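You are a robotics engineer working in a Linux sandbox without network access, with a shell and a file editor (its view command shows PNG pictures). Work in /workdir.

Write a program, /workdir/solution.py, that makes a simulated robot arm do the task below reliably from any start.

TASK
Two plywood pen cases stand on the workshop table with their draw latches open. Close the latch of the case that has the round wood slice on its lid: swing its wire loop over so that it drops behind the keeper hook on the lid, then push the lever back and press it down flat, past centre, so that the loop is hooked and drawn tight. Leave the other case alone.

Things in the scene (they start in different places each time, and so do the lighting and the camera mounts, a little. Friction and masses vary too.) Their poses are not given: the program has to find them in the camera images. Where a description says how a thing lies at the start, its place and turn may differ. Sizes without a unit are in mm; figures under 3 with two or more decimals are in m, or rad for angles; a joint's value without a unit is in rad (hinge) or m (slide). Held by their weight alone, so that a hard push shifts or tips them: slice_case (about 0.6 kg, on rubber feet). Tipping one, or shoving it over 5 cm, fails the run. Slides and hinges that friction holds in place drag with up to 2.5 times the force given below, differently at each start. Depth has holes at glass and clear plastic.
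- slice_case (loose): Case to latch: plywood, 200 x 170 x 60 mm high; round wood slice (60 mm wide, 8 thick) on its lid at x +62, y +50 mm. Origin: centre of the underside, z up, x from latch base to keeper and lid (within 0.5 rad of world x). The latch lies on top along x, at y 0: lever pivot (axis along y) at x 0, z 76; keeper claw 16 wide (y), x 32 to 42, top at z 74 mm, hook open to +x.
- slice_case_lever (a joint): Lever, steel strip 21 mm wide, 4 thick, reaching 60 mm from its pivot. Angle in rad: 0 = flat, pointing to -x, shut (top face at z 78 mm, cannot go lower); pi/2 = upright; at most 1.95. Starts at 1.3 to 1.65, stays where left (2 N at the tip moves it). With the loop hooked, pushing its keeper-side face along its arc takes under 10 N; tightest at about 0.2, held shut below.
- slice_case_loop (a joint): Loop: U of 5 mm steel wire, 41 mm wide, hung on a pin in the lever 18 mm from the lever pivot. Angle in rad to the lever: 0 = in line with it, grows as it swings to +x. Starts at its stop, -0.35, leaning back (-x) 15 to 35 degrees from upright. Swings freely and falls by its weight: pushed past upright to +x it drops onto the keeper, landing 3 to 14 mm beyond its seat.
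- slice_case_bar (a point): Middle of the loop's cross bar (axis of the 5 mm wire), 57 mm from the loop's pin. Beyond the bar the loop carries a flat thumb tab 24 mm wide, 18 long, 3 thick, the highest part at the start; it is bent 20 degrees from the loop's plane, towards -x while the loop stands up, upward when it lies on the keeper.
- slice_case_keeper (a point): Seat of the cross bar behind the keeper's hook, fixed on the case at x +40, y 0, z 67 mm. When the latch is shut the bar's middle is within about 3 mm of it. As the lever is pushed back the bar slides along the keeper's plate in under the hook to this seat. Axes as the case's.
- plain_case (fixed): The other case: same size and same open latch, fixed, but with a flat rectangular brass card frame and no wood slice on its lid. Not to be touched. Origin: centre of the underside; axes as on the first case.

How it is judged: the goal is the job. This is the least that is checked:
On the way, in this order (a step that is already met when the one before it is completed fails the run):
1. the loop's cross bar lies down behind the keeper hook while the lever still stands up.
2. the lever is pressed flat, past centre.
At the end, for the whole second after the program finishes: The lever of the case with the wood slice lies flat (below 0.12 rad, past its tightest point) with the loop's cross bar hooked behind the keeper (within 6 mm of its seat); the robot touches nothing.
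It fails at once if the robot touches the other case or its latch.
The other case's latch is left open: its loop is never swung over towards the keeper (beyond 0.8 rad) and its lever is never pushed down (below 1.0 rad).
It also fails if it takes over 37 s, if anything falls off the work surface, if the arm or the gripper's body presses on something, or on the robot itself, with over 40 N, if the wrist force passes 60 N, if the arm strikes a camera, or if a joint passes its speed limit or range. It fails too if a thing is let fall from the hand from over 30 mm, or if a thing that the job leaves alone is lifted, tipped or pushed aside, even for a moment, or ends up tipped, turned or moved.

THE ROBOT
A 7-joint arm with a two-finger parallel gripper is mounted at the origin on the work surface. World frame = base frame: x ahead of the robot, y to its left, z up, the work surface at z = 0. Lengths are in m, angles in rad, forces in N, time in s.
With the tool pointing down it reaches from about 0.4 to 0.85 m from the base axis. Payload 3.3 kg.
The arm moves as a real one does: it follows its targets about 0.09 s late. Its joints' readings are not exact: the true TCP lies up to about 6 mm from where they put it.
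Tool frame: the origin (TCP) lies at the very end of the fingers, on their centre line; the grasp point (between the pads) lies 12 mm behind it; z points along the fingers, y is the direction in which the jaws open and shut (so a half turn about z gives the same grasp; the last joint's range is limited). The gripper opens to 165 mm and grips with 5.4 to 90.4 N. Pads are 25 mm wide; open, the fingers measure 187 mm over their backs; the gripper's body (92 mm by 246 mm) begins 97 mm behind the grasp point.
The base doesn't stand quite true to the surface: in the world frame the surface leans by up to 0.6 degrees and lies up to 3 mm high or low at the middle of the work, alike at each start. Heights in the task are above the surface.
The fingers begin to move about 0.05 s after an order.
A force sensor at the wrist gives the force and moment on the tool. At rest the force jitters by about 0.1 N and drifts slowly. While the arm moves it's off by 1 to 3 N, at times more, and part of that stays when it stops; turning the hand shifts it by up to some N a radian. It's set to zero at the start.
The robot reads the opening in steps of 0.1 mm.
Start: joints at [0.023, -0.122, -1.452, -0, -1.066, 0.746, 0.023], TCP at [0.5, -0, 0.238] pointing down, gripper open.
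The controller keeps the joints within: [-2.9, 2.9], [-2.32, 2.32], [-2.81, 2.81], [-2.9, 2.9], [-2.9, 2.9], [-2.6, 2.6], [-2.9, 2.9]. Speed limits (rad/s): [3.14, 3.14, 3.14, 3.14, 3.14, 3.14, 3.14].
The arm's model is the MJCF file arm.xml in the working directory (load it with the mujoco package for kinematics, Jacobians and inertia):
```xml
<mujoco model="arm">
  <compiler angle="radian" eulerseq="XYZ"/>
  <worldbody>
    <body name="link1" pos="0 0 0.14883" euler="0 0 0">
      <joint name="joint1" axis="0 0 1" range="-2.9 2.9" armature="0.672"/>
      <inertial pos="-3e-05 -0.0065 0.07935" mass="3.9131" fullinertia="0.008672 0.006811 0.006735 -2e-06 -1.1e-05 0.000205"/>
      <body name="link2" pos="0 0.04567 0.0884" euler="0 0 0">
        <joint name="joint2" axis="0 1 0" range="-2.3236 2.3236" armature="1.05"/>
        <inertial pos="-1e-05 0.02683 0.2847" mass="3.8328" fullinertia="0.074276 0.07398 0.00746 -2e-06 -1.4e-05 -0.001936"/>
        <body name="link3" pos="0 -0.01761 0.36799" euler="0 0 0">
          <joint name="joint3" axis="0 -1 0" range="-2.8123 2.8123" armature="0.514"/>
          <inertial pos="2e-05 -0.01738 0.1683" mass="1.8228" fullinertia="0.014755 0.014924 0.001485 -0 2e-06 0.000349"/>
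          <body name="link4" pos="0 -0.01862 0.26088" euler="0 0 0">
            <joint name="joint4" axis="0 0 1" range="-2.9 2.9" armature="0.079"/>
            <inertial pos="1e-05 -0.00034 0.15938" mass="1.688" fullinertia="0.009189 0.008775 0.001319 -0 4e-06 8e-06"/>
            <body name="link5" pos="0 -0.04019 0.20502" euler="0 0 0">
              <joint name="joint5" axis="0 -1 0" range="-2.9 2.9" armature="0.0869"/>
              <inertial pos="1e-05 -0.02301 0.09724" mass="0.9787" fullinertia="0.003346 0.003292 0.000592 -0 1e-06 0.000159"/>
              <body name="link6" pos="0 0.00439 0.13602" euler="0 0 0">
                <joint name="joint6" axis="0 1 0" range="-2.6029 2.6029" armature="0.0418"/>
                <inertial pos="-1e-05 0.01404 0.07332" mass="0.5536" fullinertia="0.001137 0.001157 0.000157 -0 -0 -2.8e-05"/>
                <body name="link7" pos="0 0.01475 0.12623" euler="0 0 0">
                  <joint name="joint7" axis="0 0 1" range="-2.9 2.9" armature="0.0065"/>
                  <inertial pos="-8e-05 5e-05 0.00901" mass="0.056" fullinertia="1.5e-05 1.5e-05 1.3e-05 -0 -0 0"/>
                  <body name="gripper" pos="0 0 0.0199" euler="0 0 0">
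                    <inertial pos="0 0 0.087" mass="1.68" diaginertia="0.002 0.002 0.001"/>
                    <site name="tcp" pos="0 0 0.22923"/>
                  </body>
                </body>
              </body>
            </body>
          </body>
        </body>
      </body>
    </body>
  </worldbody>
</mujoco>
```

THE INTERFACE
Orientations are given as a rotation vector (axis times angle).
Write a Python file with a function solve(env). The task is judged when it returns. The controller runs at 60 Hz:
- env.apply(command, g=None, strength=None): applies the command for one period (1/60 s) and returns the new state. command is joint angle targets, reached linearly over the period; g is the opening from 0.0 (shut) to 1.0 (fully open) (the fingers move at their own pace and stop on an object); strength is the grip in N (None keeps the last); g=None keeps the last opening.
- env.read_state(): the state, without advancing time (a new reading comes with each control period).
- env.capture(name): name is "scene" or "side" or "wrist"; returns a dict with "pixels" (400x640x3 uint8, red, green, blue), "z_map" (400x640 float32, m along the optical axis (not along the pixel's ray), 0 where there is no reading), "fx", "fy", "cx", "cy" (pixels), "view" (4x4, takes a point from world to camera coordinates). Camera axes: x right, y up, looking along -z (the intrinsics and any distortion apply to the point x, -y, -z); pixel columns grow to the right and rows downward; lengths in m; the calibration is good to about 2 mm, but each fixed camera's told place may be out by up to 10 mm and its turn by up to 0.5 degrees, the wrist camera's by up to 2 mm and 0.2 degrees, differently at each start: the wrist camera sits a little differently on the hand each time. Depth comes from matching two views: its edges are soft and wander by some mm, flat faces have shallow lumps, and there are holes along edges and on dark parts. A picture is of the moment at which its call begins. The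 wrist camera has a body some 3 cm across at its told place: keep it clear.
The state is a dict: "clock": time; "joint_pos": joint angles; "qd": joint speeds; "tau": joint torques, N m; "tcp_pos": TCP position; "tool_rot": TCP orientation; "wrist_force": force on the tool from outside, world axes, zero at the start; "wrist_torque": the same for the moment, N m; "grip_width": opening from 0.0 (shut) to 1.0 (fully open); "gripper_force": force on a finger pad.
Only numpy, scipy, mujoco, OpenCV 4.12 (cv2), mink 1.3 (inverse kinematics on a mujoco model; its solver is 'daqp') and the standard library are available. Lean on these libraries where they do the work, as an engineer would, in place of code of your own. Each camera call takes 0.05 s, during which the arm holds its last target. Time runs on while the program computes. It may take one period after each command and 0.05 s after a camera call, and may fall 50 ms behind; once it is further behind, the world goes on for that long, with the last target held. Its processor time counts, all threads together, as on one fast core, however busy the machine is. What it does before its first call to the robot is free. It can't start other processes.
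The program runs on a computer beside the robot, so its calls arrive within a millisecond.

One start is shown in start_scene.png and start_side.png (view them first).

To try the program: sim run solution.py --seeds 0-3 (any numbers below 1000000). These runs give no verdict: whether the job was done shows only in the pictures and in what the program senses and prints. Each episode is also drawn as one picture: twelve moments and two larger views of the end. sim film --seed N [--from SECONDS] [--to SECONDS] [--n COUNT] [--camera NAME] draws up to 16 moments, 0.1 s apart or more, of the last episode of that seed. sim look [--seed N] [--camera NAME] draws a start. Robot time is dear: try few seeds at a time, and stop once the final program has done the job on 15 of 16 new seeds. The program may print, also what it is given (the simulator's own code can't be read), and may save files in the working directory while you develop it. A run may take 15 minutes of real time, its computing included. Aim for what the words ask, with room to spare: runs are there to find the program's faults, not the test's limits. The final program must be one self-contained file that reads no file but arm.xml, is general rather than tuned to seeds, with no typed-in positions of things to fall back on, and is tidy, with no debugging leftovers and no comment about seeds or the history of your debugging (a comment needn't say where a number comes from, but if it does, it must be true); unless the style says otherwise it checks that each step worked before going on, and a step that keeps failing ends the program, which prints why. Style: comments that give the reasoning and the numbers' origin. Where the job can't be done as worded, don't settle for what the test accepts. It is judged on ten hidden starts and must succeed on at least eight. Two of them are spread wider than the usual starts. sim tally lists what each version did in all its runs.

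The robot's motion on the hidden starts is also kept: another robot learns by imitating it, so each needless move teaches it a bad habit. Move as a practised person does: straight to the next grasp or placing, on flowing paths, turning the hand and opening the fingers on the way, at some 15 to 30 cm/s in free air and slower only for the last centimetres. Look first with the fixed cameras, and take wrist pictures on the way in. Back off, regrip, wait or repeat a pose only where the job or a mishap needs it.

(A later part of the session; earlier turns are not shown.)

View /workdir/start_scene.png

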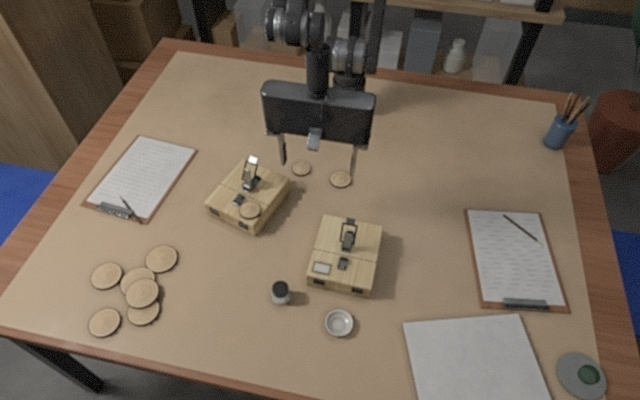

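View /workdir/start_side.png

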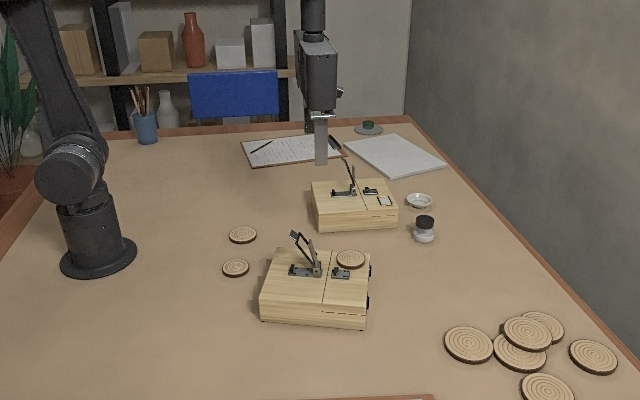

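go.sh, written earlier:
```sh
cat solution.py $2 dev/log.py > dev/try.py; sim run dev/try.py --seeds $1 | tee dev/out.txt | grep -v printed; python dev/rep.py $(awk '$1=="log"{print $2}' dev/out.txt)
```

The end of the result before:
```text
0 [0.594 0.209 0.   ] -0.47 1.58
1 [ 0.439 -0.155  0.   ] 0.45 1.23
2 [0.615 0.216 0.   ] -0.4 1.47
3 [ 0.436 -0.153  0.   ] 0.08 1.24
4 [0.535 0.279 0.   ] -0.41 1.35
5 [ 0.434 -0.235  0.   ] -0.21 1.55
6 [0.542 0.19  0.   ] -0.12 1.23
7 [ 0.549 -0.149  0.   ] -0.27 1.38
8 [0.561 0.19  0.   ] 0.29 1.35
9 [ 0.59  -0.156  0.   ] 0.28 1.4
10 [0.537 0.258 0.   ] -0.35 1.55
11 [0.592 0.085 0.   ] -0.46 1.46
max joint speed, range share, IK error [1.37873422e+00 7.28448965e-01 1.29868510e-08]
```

```bash
cd /workdir; sh dev/go.sh 100-107 | grep -v drawn; cp pics/w.png pics/wa.png
```

View /workdir/pics/wa.png

```text
seed 100: ran (6.12 s)
  peaks (forces smoothed over 0.04 s; joint_speed as a share of its limit): {'wrist_N': 16.13, 'joint_speed': 0.45}
    Latch shut: lever at -0.00 rad, bar seated behind the keeper.
    log 344
seed 101: ran (6.35 s)
  peaks (forces smoothed over 0.04 s; joint_speed as a share of its limit): {'wrist_N': 15.89, 'joint_speed': 0.21}
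    Latch shut: lever at -0.01 rad, bar seated behind the keeper.
    log c71a
seed 102: ran (6.25 s)
  peaks (forces smoothed over 0.04 s; joint_speed as a share of its limit): {'wrist_N': 16.82, 'joint_speed': 0.27}
    Latch shut: lever at -0.01 rad, bar seated behind the keeper.
    log 5d14
seed 103: ran (6.97 s)
  peaks (forces smoothed over 0.04 s; joint_speed as a share of its limit): {'wrist_N': 14.4, 'joint_speed': 0.28}
    Latch shut: lever at -0.01 rad, bar seated behind the keeper.
    log a874
seed 104: ran (6.37 s)
  peaks (forces smoothed over 0.04 s; joint_speed as a share of its limit): {'wrist_N': 15.91, 'joint_speed': 0.34}
    Latch shut: lever at -0.00 rad, bar seated behind the keeper.
    log 53
seed 105: ran (6.35 s)
  peaks (forces smoothed over 0.04 s; joint_speed as a share of its limit): {'wrist_N': 14.57, 'joint_speed': 0.15}
    Latch shut: lever at -0.00 rad, bar seated behind the keeper.
    log 17ca
seed 106: ran (6.57 s)
  peaks (forces smoothed over 0.04 s; joint_speed as a share of its limit): {'wrist_N': 16.29, 'joint_speed': 0.17}
    Latch shut: lever at -0.01 rad, bar seated behind the keeper.
    log 66d4
seed 107: ran (6.55 s)
  peaks (forces smoothed over 0.04 s; joint_speed as a share of its limit): {'wrist_N': 15.47, 'joint_speed': 0.15}
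    Latch shut: lever at -0.00 rad, bar seated behind the keeper.
    log 99d5
8 run
344 [550.8  92.5  -2. ] yaw -0.46 lever scene/wrist/model 1.25 1.39 1.38 moved [0.  0.9 0.7] 0.004 Fx 3.0 Fz 15.9 zmin 79.5 gap 0.07
     bare -0.2 gate [2.4] vis mm [15.4] end tab 7.8 beyond -0.3 lever -0.003
c71a [ 485.7 -163.9    0.9] yaw 0.09 lever scene/wrist/model 1.15 1.42 1.40 moved [ 0.1  0.8 -0.3] -0.001 Fx 2.2 Fz 15.6 zmin 77.9 gap 0.07
     bare -0.4 gate [2.4] vis mm [14.] end tab 7.6 beyond -0.2 lever -0.008
5d14 [511.9 178.1  -3.8] yaw -0.21 lever scene/wrist/model 1.33 1.41 1.40 moved [-0.   0.6  0.6] 0.004 Fx 3.5 Fz 16.8 zmin 81.1 gap 0.07
     bare -0.5 gate [2.4] vis mm [8.6] end tab 7.7 beyond -0.3 lever -0.006
a874 [ 464.6 -322.2    0.4] yaw 0.36 lever scene/wrist/model 1.30 1.47 1.46 moved [ 0.3 -0.   0.1] 0.000 Fx 4.0 Fz 14.3 zmin 79.3 gap 0.07
     bare -0.1 gate [2.7] vis mm [12.9] end tab 7.6 beyond -0.9 lever -0.006
53 [626.  176.6  -0.8] yaw -0.37 lever scene/wrist/model 1.50 1.58 1.60 moved [-0.   0.9  0.4] -0.002 Fx 2.2 Fz 15.7 zmin 77.9 gap 0.07
     bare -0.5 gate [2.5] vis mm [10.1] end tab 7.6 beyond -0.3 lever -0.003
17ca [600.6 229.8  -2.5] yaw 0.01 lever scene/wrist/model 1.30 1.42 1.42 moved [0.2 0.4 0.6] 0.000 Fx 4.1 Fz 14.7 zmin 79.5 gap 0.07
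     bare -0.2 gate [2.6] vis mm [11.2] end tab 7.7 beyond -0.3 lever -0.001
66d4 [ 518.6 -245.1    0.7] yaw -0.04 lever scene/wrist/model 1.11 1.36 1.34 moved [0.3 0.5 0. ] -0.003 Fx 3.0 Fz 16.0 zmin 78.5 gap 0.07
     bare -0.2 gate [2.4] vis mm [10.8] end tab 7.9 beyond -0.5 lever -0.009
99d5 [582.6 292.7  -2.9] yaw 0.23 lever scene/wrist/model 1.48 1.56 1.60 moved [0.2 0.4 0.2] 0.002 Fx 2.8 Fz 15.1 zmin 79.7 gap 0.07
     bare -0.2 gate [2.7] vis mm [7.4] end tab 7.8 beyond -0.2 lever -0.005
```

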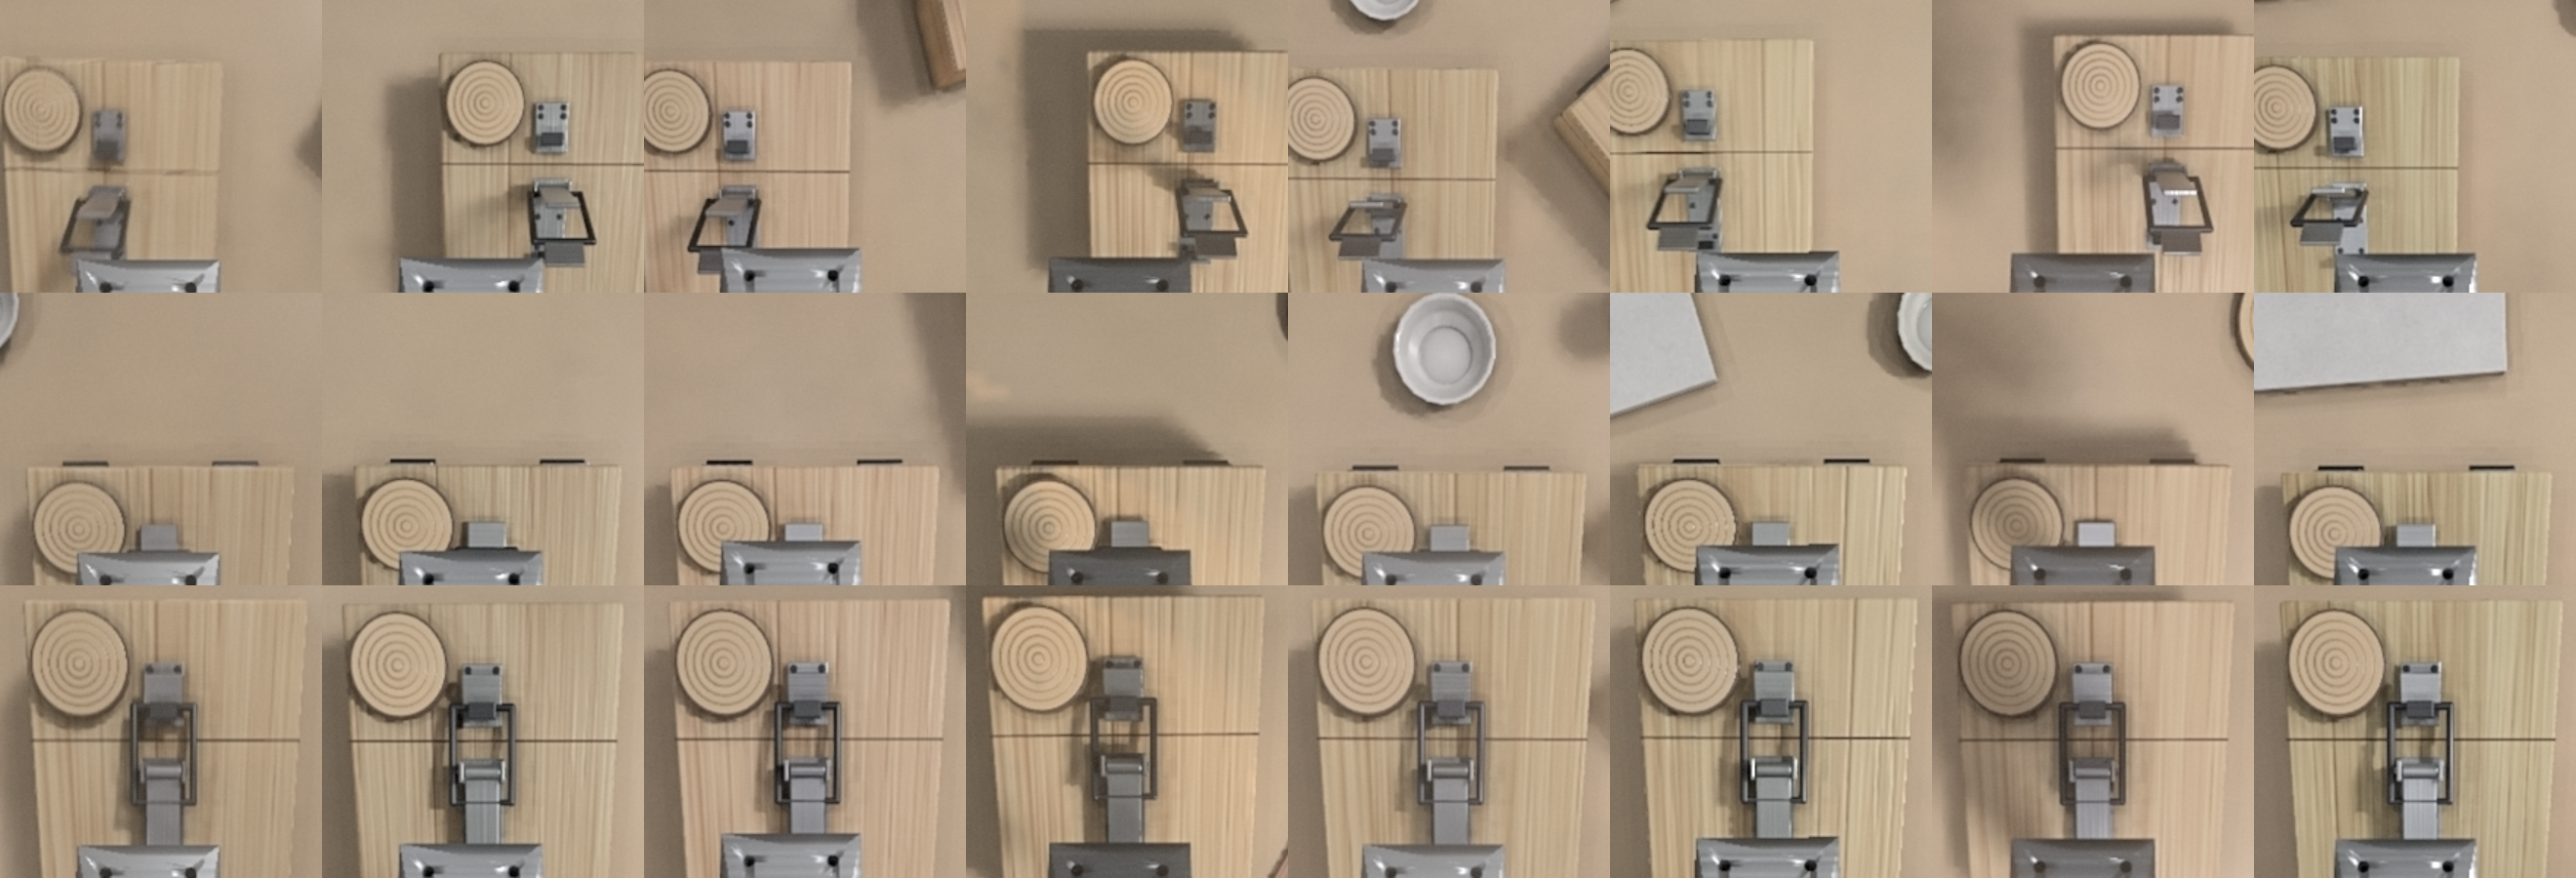

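```bash
cd /workdir; sim run solution.py --seeds 108-115 | tee dev/out.txt | grep -v -e printed -e drawn; python - <<'E'
import cv2,numpy as np,re
f=re.findall(r'picture: (\S+)',open('dev/out.txt').read())
im=[cv2.resize(cv2.imread(x)[675:],None,fx=.85,fy=.85) for x in f]
cv2.imwrite('pics/wb.png',np.vstack([np.hstack(im[i:i+2]) for i in range(0,len(im)-1,2)])); print(len(f))
E
sim tally | tail -12
```

View /workdir/pics/wb.png

```text
seed 108: ran (5.92 s)
  peaks (forces smoothed over 0.04 s; joint_speed as a share of its limit): {'wrist_N': 15.48, 'joint_speed': 0.26}
    Latch shut: lever at -0.00 rad, bar seated behind the keeper.
seed 109: ran (15.8 s)
  peaks (forces smoothed over 0.04 s; joint_speed as a share of its limit): {'wrist_N': 15.82, 'joint_speed': 0.16}
    press_lever, try 1 of 3: the wrist camera cannot make out the lever
    press_lever, try 2 of 3: the wrist camera cannot make out the lever
    press_lever, try 3 of 3: the wrist camera cannot make out the lever
    Giving up: press_lever failed 3 times.
seed 110: ran (6.33 s)
  peaks (forces smoothed over 0.04 s; joint_speed as a share of its limit): {'wrist_N': 16.06, 'joint_speed': 0.16}
    Latch shut: lever at -0.00 rad, bar seated behind the keeper.
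seed 111: ran (6.32 s)
  peaks (forces smoothed over 0.04 s; joint_speed as a share of its limit): {'wrist_N': 17.68, 'joint_speed': 0.16}
    Latch shut: lever at -0.00 rad, bar seated behind the keeper.
seed 112: ran (6.45 s)
  peaks (forces smoothed over 0.04 s; joint_speed as a share of its limit): {'wrist_N': 16.48, 'joint_speed': 0.39}
    Latch shut: lever at -0.00 rad, bar seated behind the keeper.
seed 113: ran (6.07 s)
  peaks (forces smoothed over 0.04 s; joint_speed as a share of its limit): {'wrist_N': 16.41, 'joint_speed': 0.15}
    Latch shut: lever at 0.00 rad, bar seated behind the keeper.
seed 114: ran (6.4 s)
  peaks (forces smoothed over 0.04 s; joint_speed as a share of its limit): {'wrist_N': 17.02, 'joint_speed': 0.23}
    Latch shut: lever at -0.01 rad, bar seated behind the keeper.
seed 115: ran (6.5 s)
  peaks (forces smoothed over 0.04 s; joint_speed as a share of its limit): {'wrist_N': 16.19, 'joint_speed': 0.29}
    Latch shut: lever at -0.01 rad, bar seated behind the keeper.
8 run
8
version 1, dev/probe.py: 2 runs, on seeds 0-1; peak wrist force 0 N, highest fall 0 mm, largest shift of a thing to be left alone 0 mm
version 2, dev/probe.py: 12 runs, on seeds 0-11; peak wrist force 0 N, highest fall 0 mm, largest shift of a thing to be left alone 0 mm
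version 3, dev/try.py: 1 runs, on seeds 1; peak wrist force 16 N, highest fall 0 mm, largest shift of a thing to be left alone 0 mm
version 4, dev/try.py: 6 runs, on seeds 0-5; peak wrist force 15 N, highest fall 0 mm, largest shift of a thing to be left alone 0 mm
version 5, dev/try.py: 3 runs, on seeds 0-2; peak wrist force 17 N, highest fall 0 mm, largest shift of a thing to be left alone 0 mm
version 6, dev/try.py: 1 runs, on seeds 7; peak wrist force 15 N, highest fall 0 mm, largest shift of a thing to be left alone 0 mm
version 7, dev/try.py: 8 runs, on seeds 100-107; peak wrist force 17 N, highest fall 0 mm, largest shift of a thing to be left alone 0 mm
version 8, solution.py as it stands: 8 runs, on seeds 108-115; peak wrist force 18 N, highest fall 0 mm, largest shift of a thing to be left alone 0 mm
```

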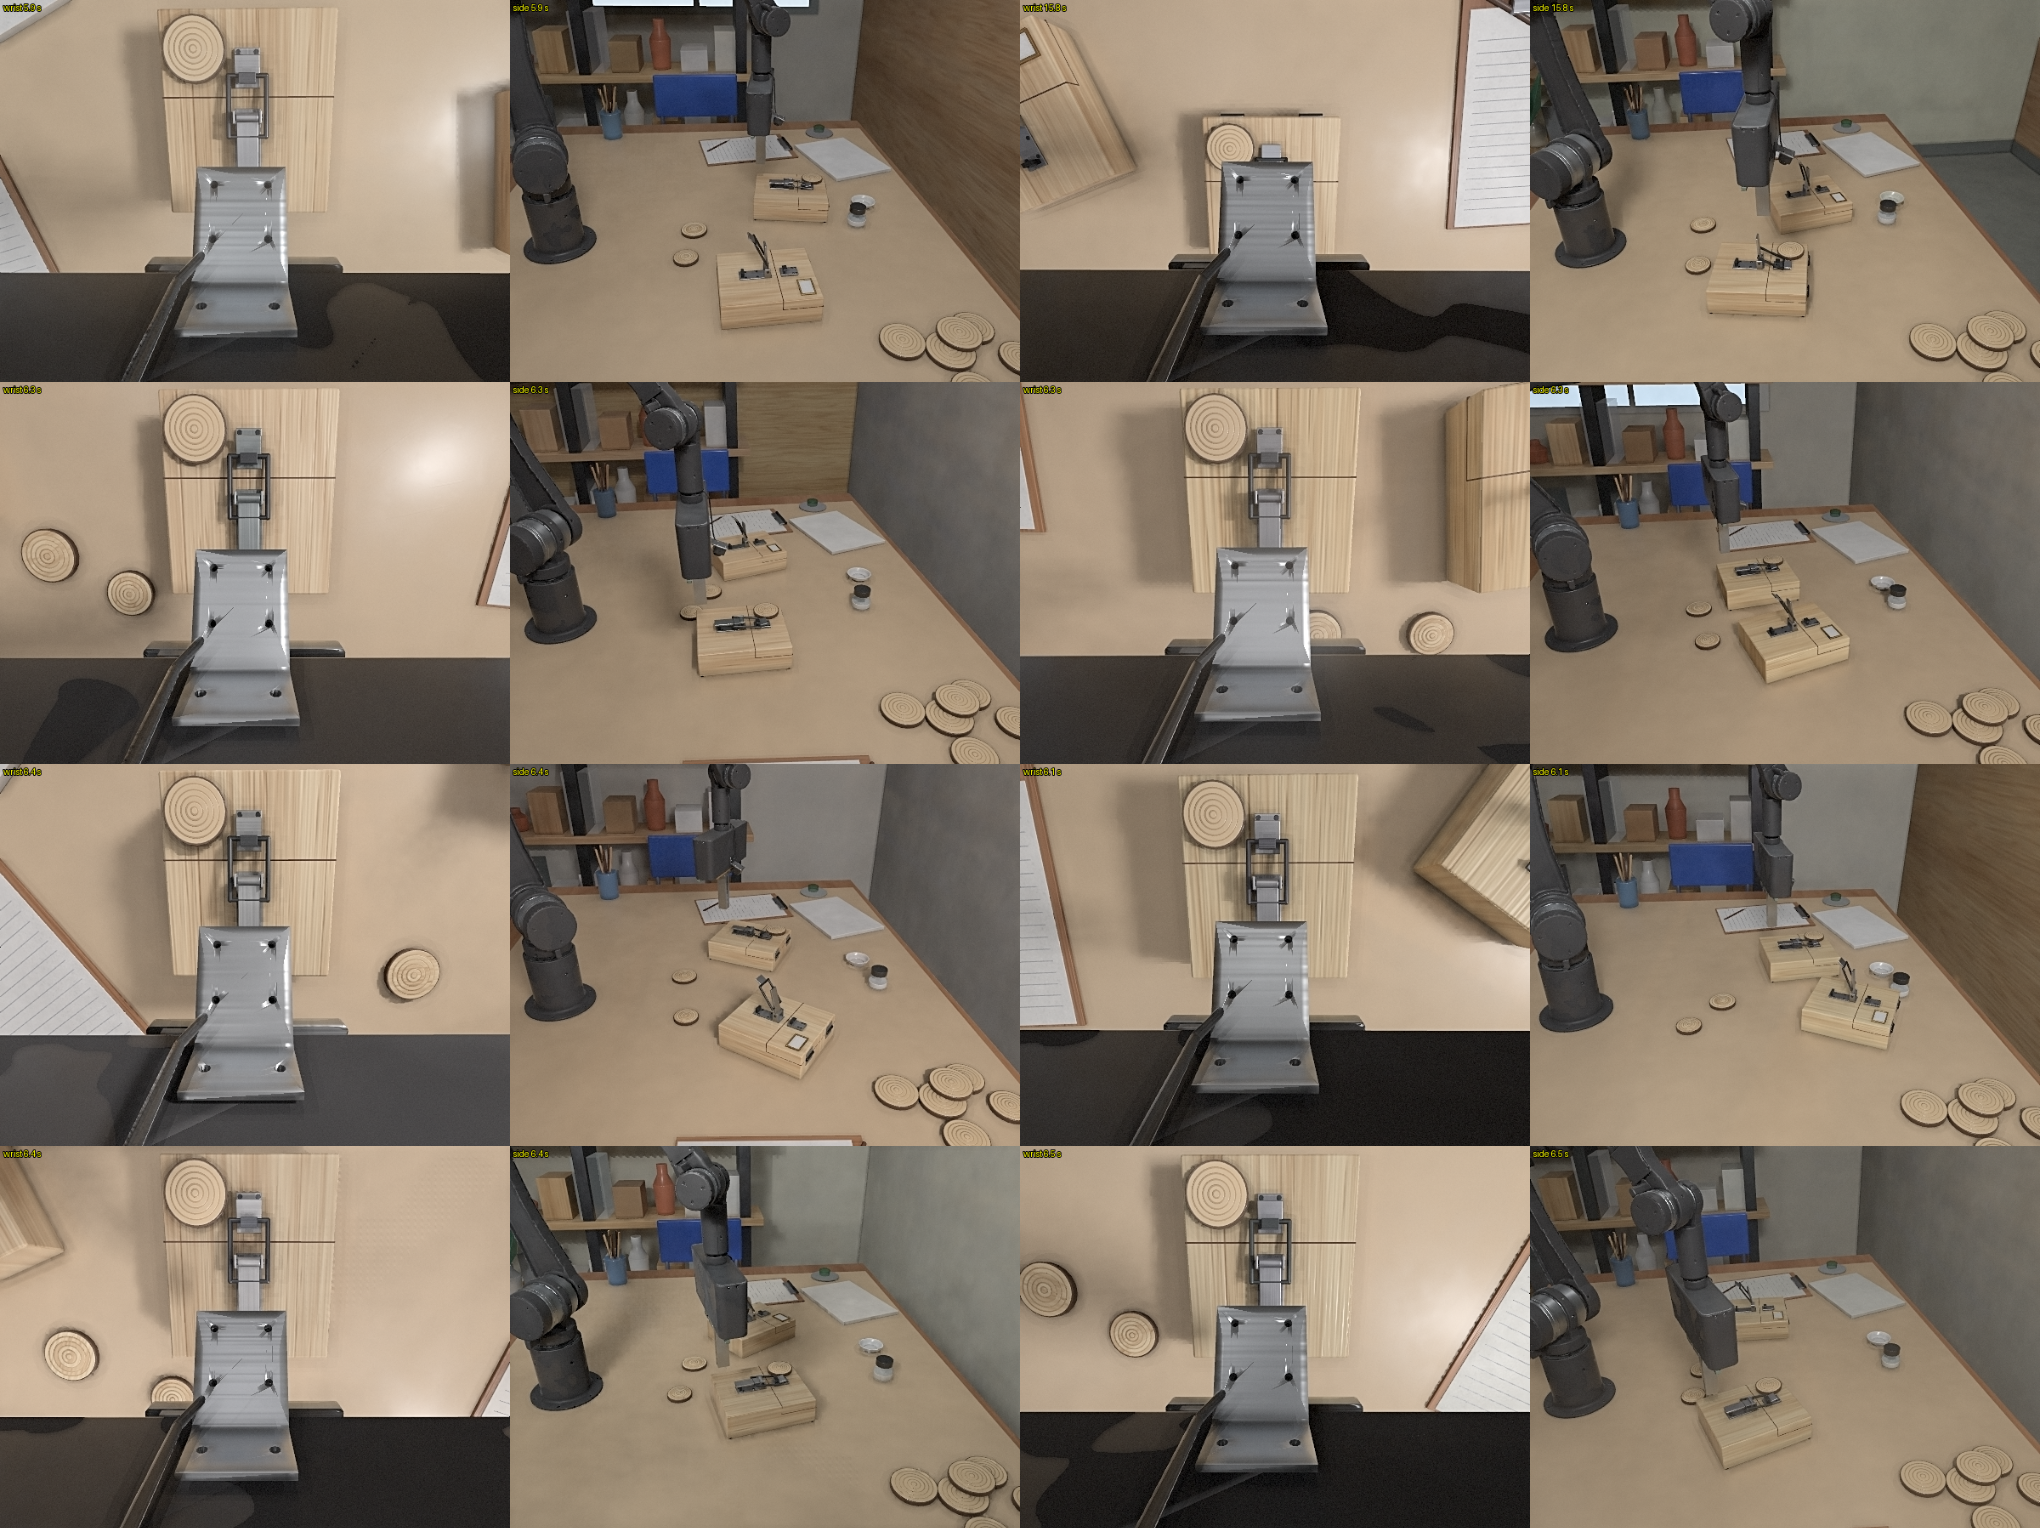

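```bash
cd /workdir; cp $(sim film --seed 109 --from 2.4 --to 5.4 --n 12 --camera side | awk '{print $2}') pics/f1.png; cp $(sim film --seed 109 --from 0 --to 15.7 --n 4 --camera side | awk '{print $2}') pics/f2.png
```

View /workdir/pics/f1.png

View /workdir/pics/f2.png

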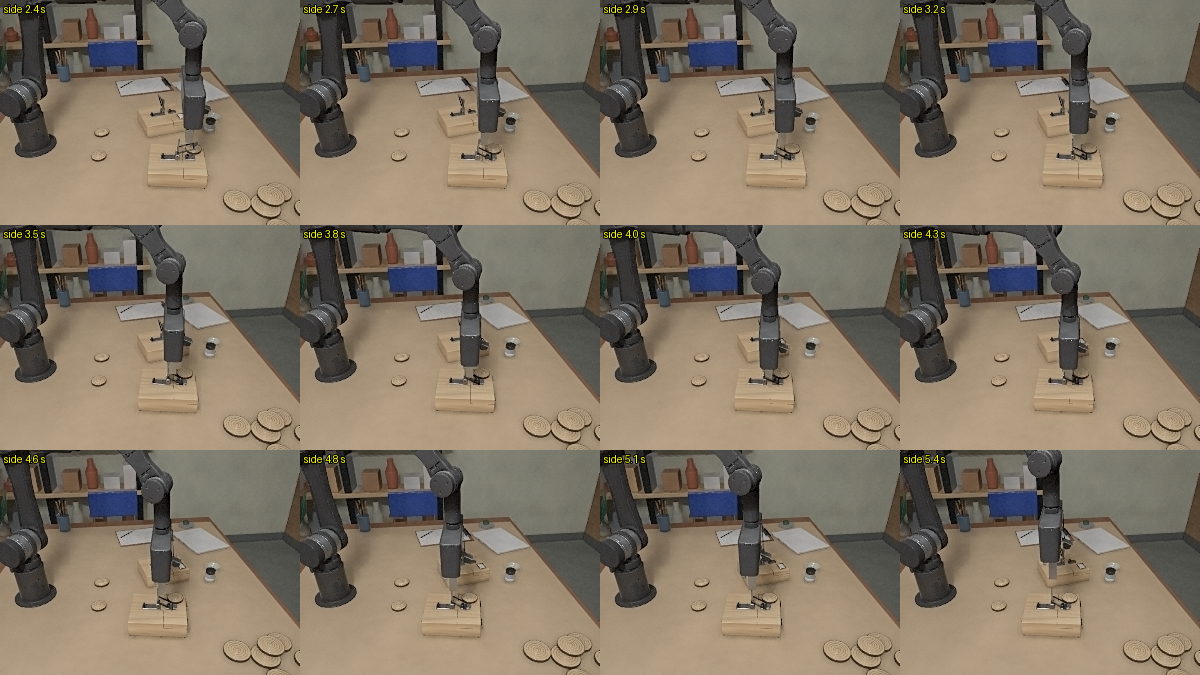

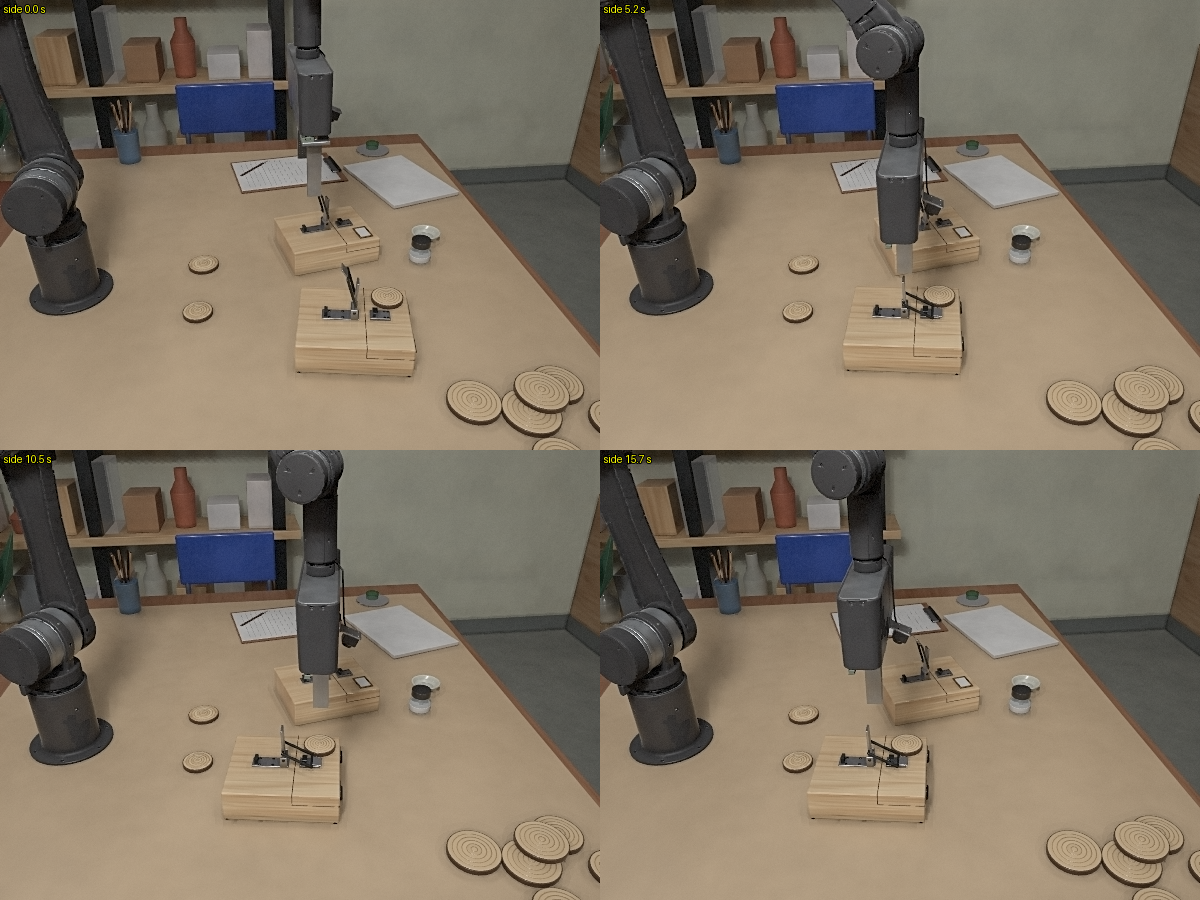

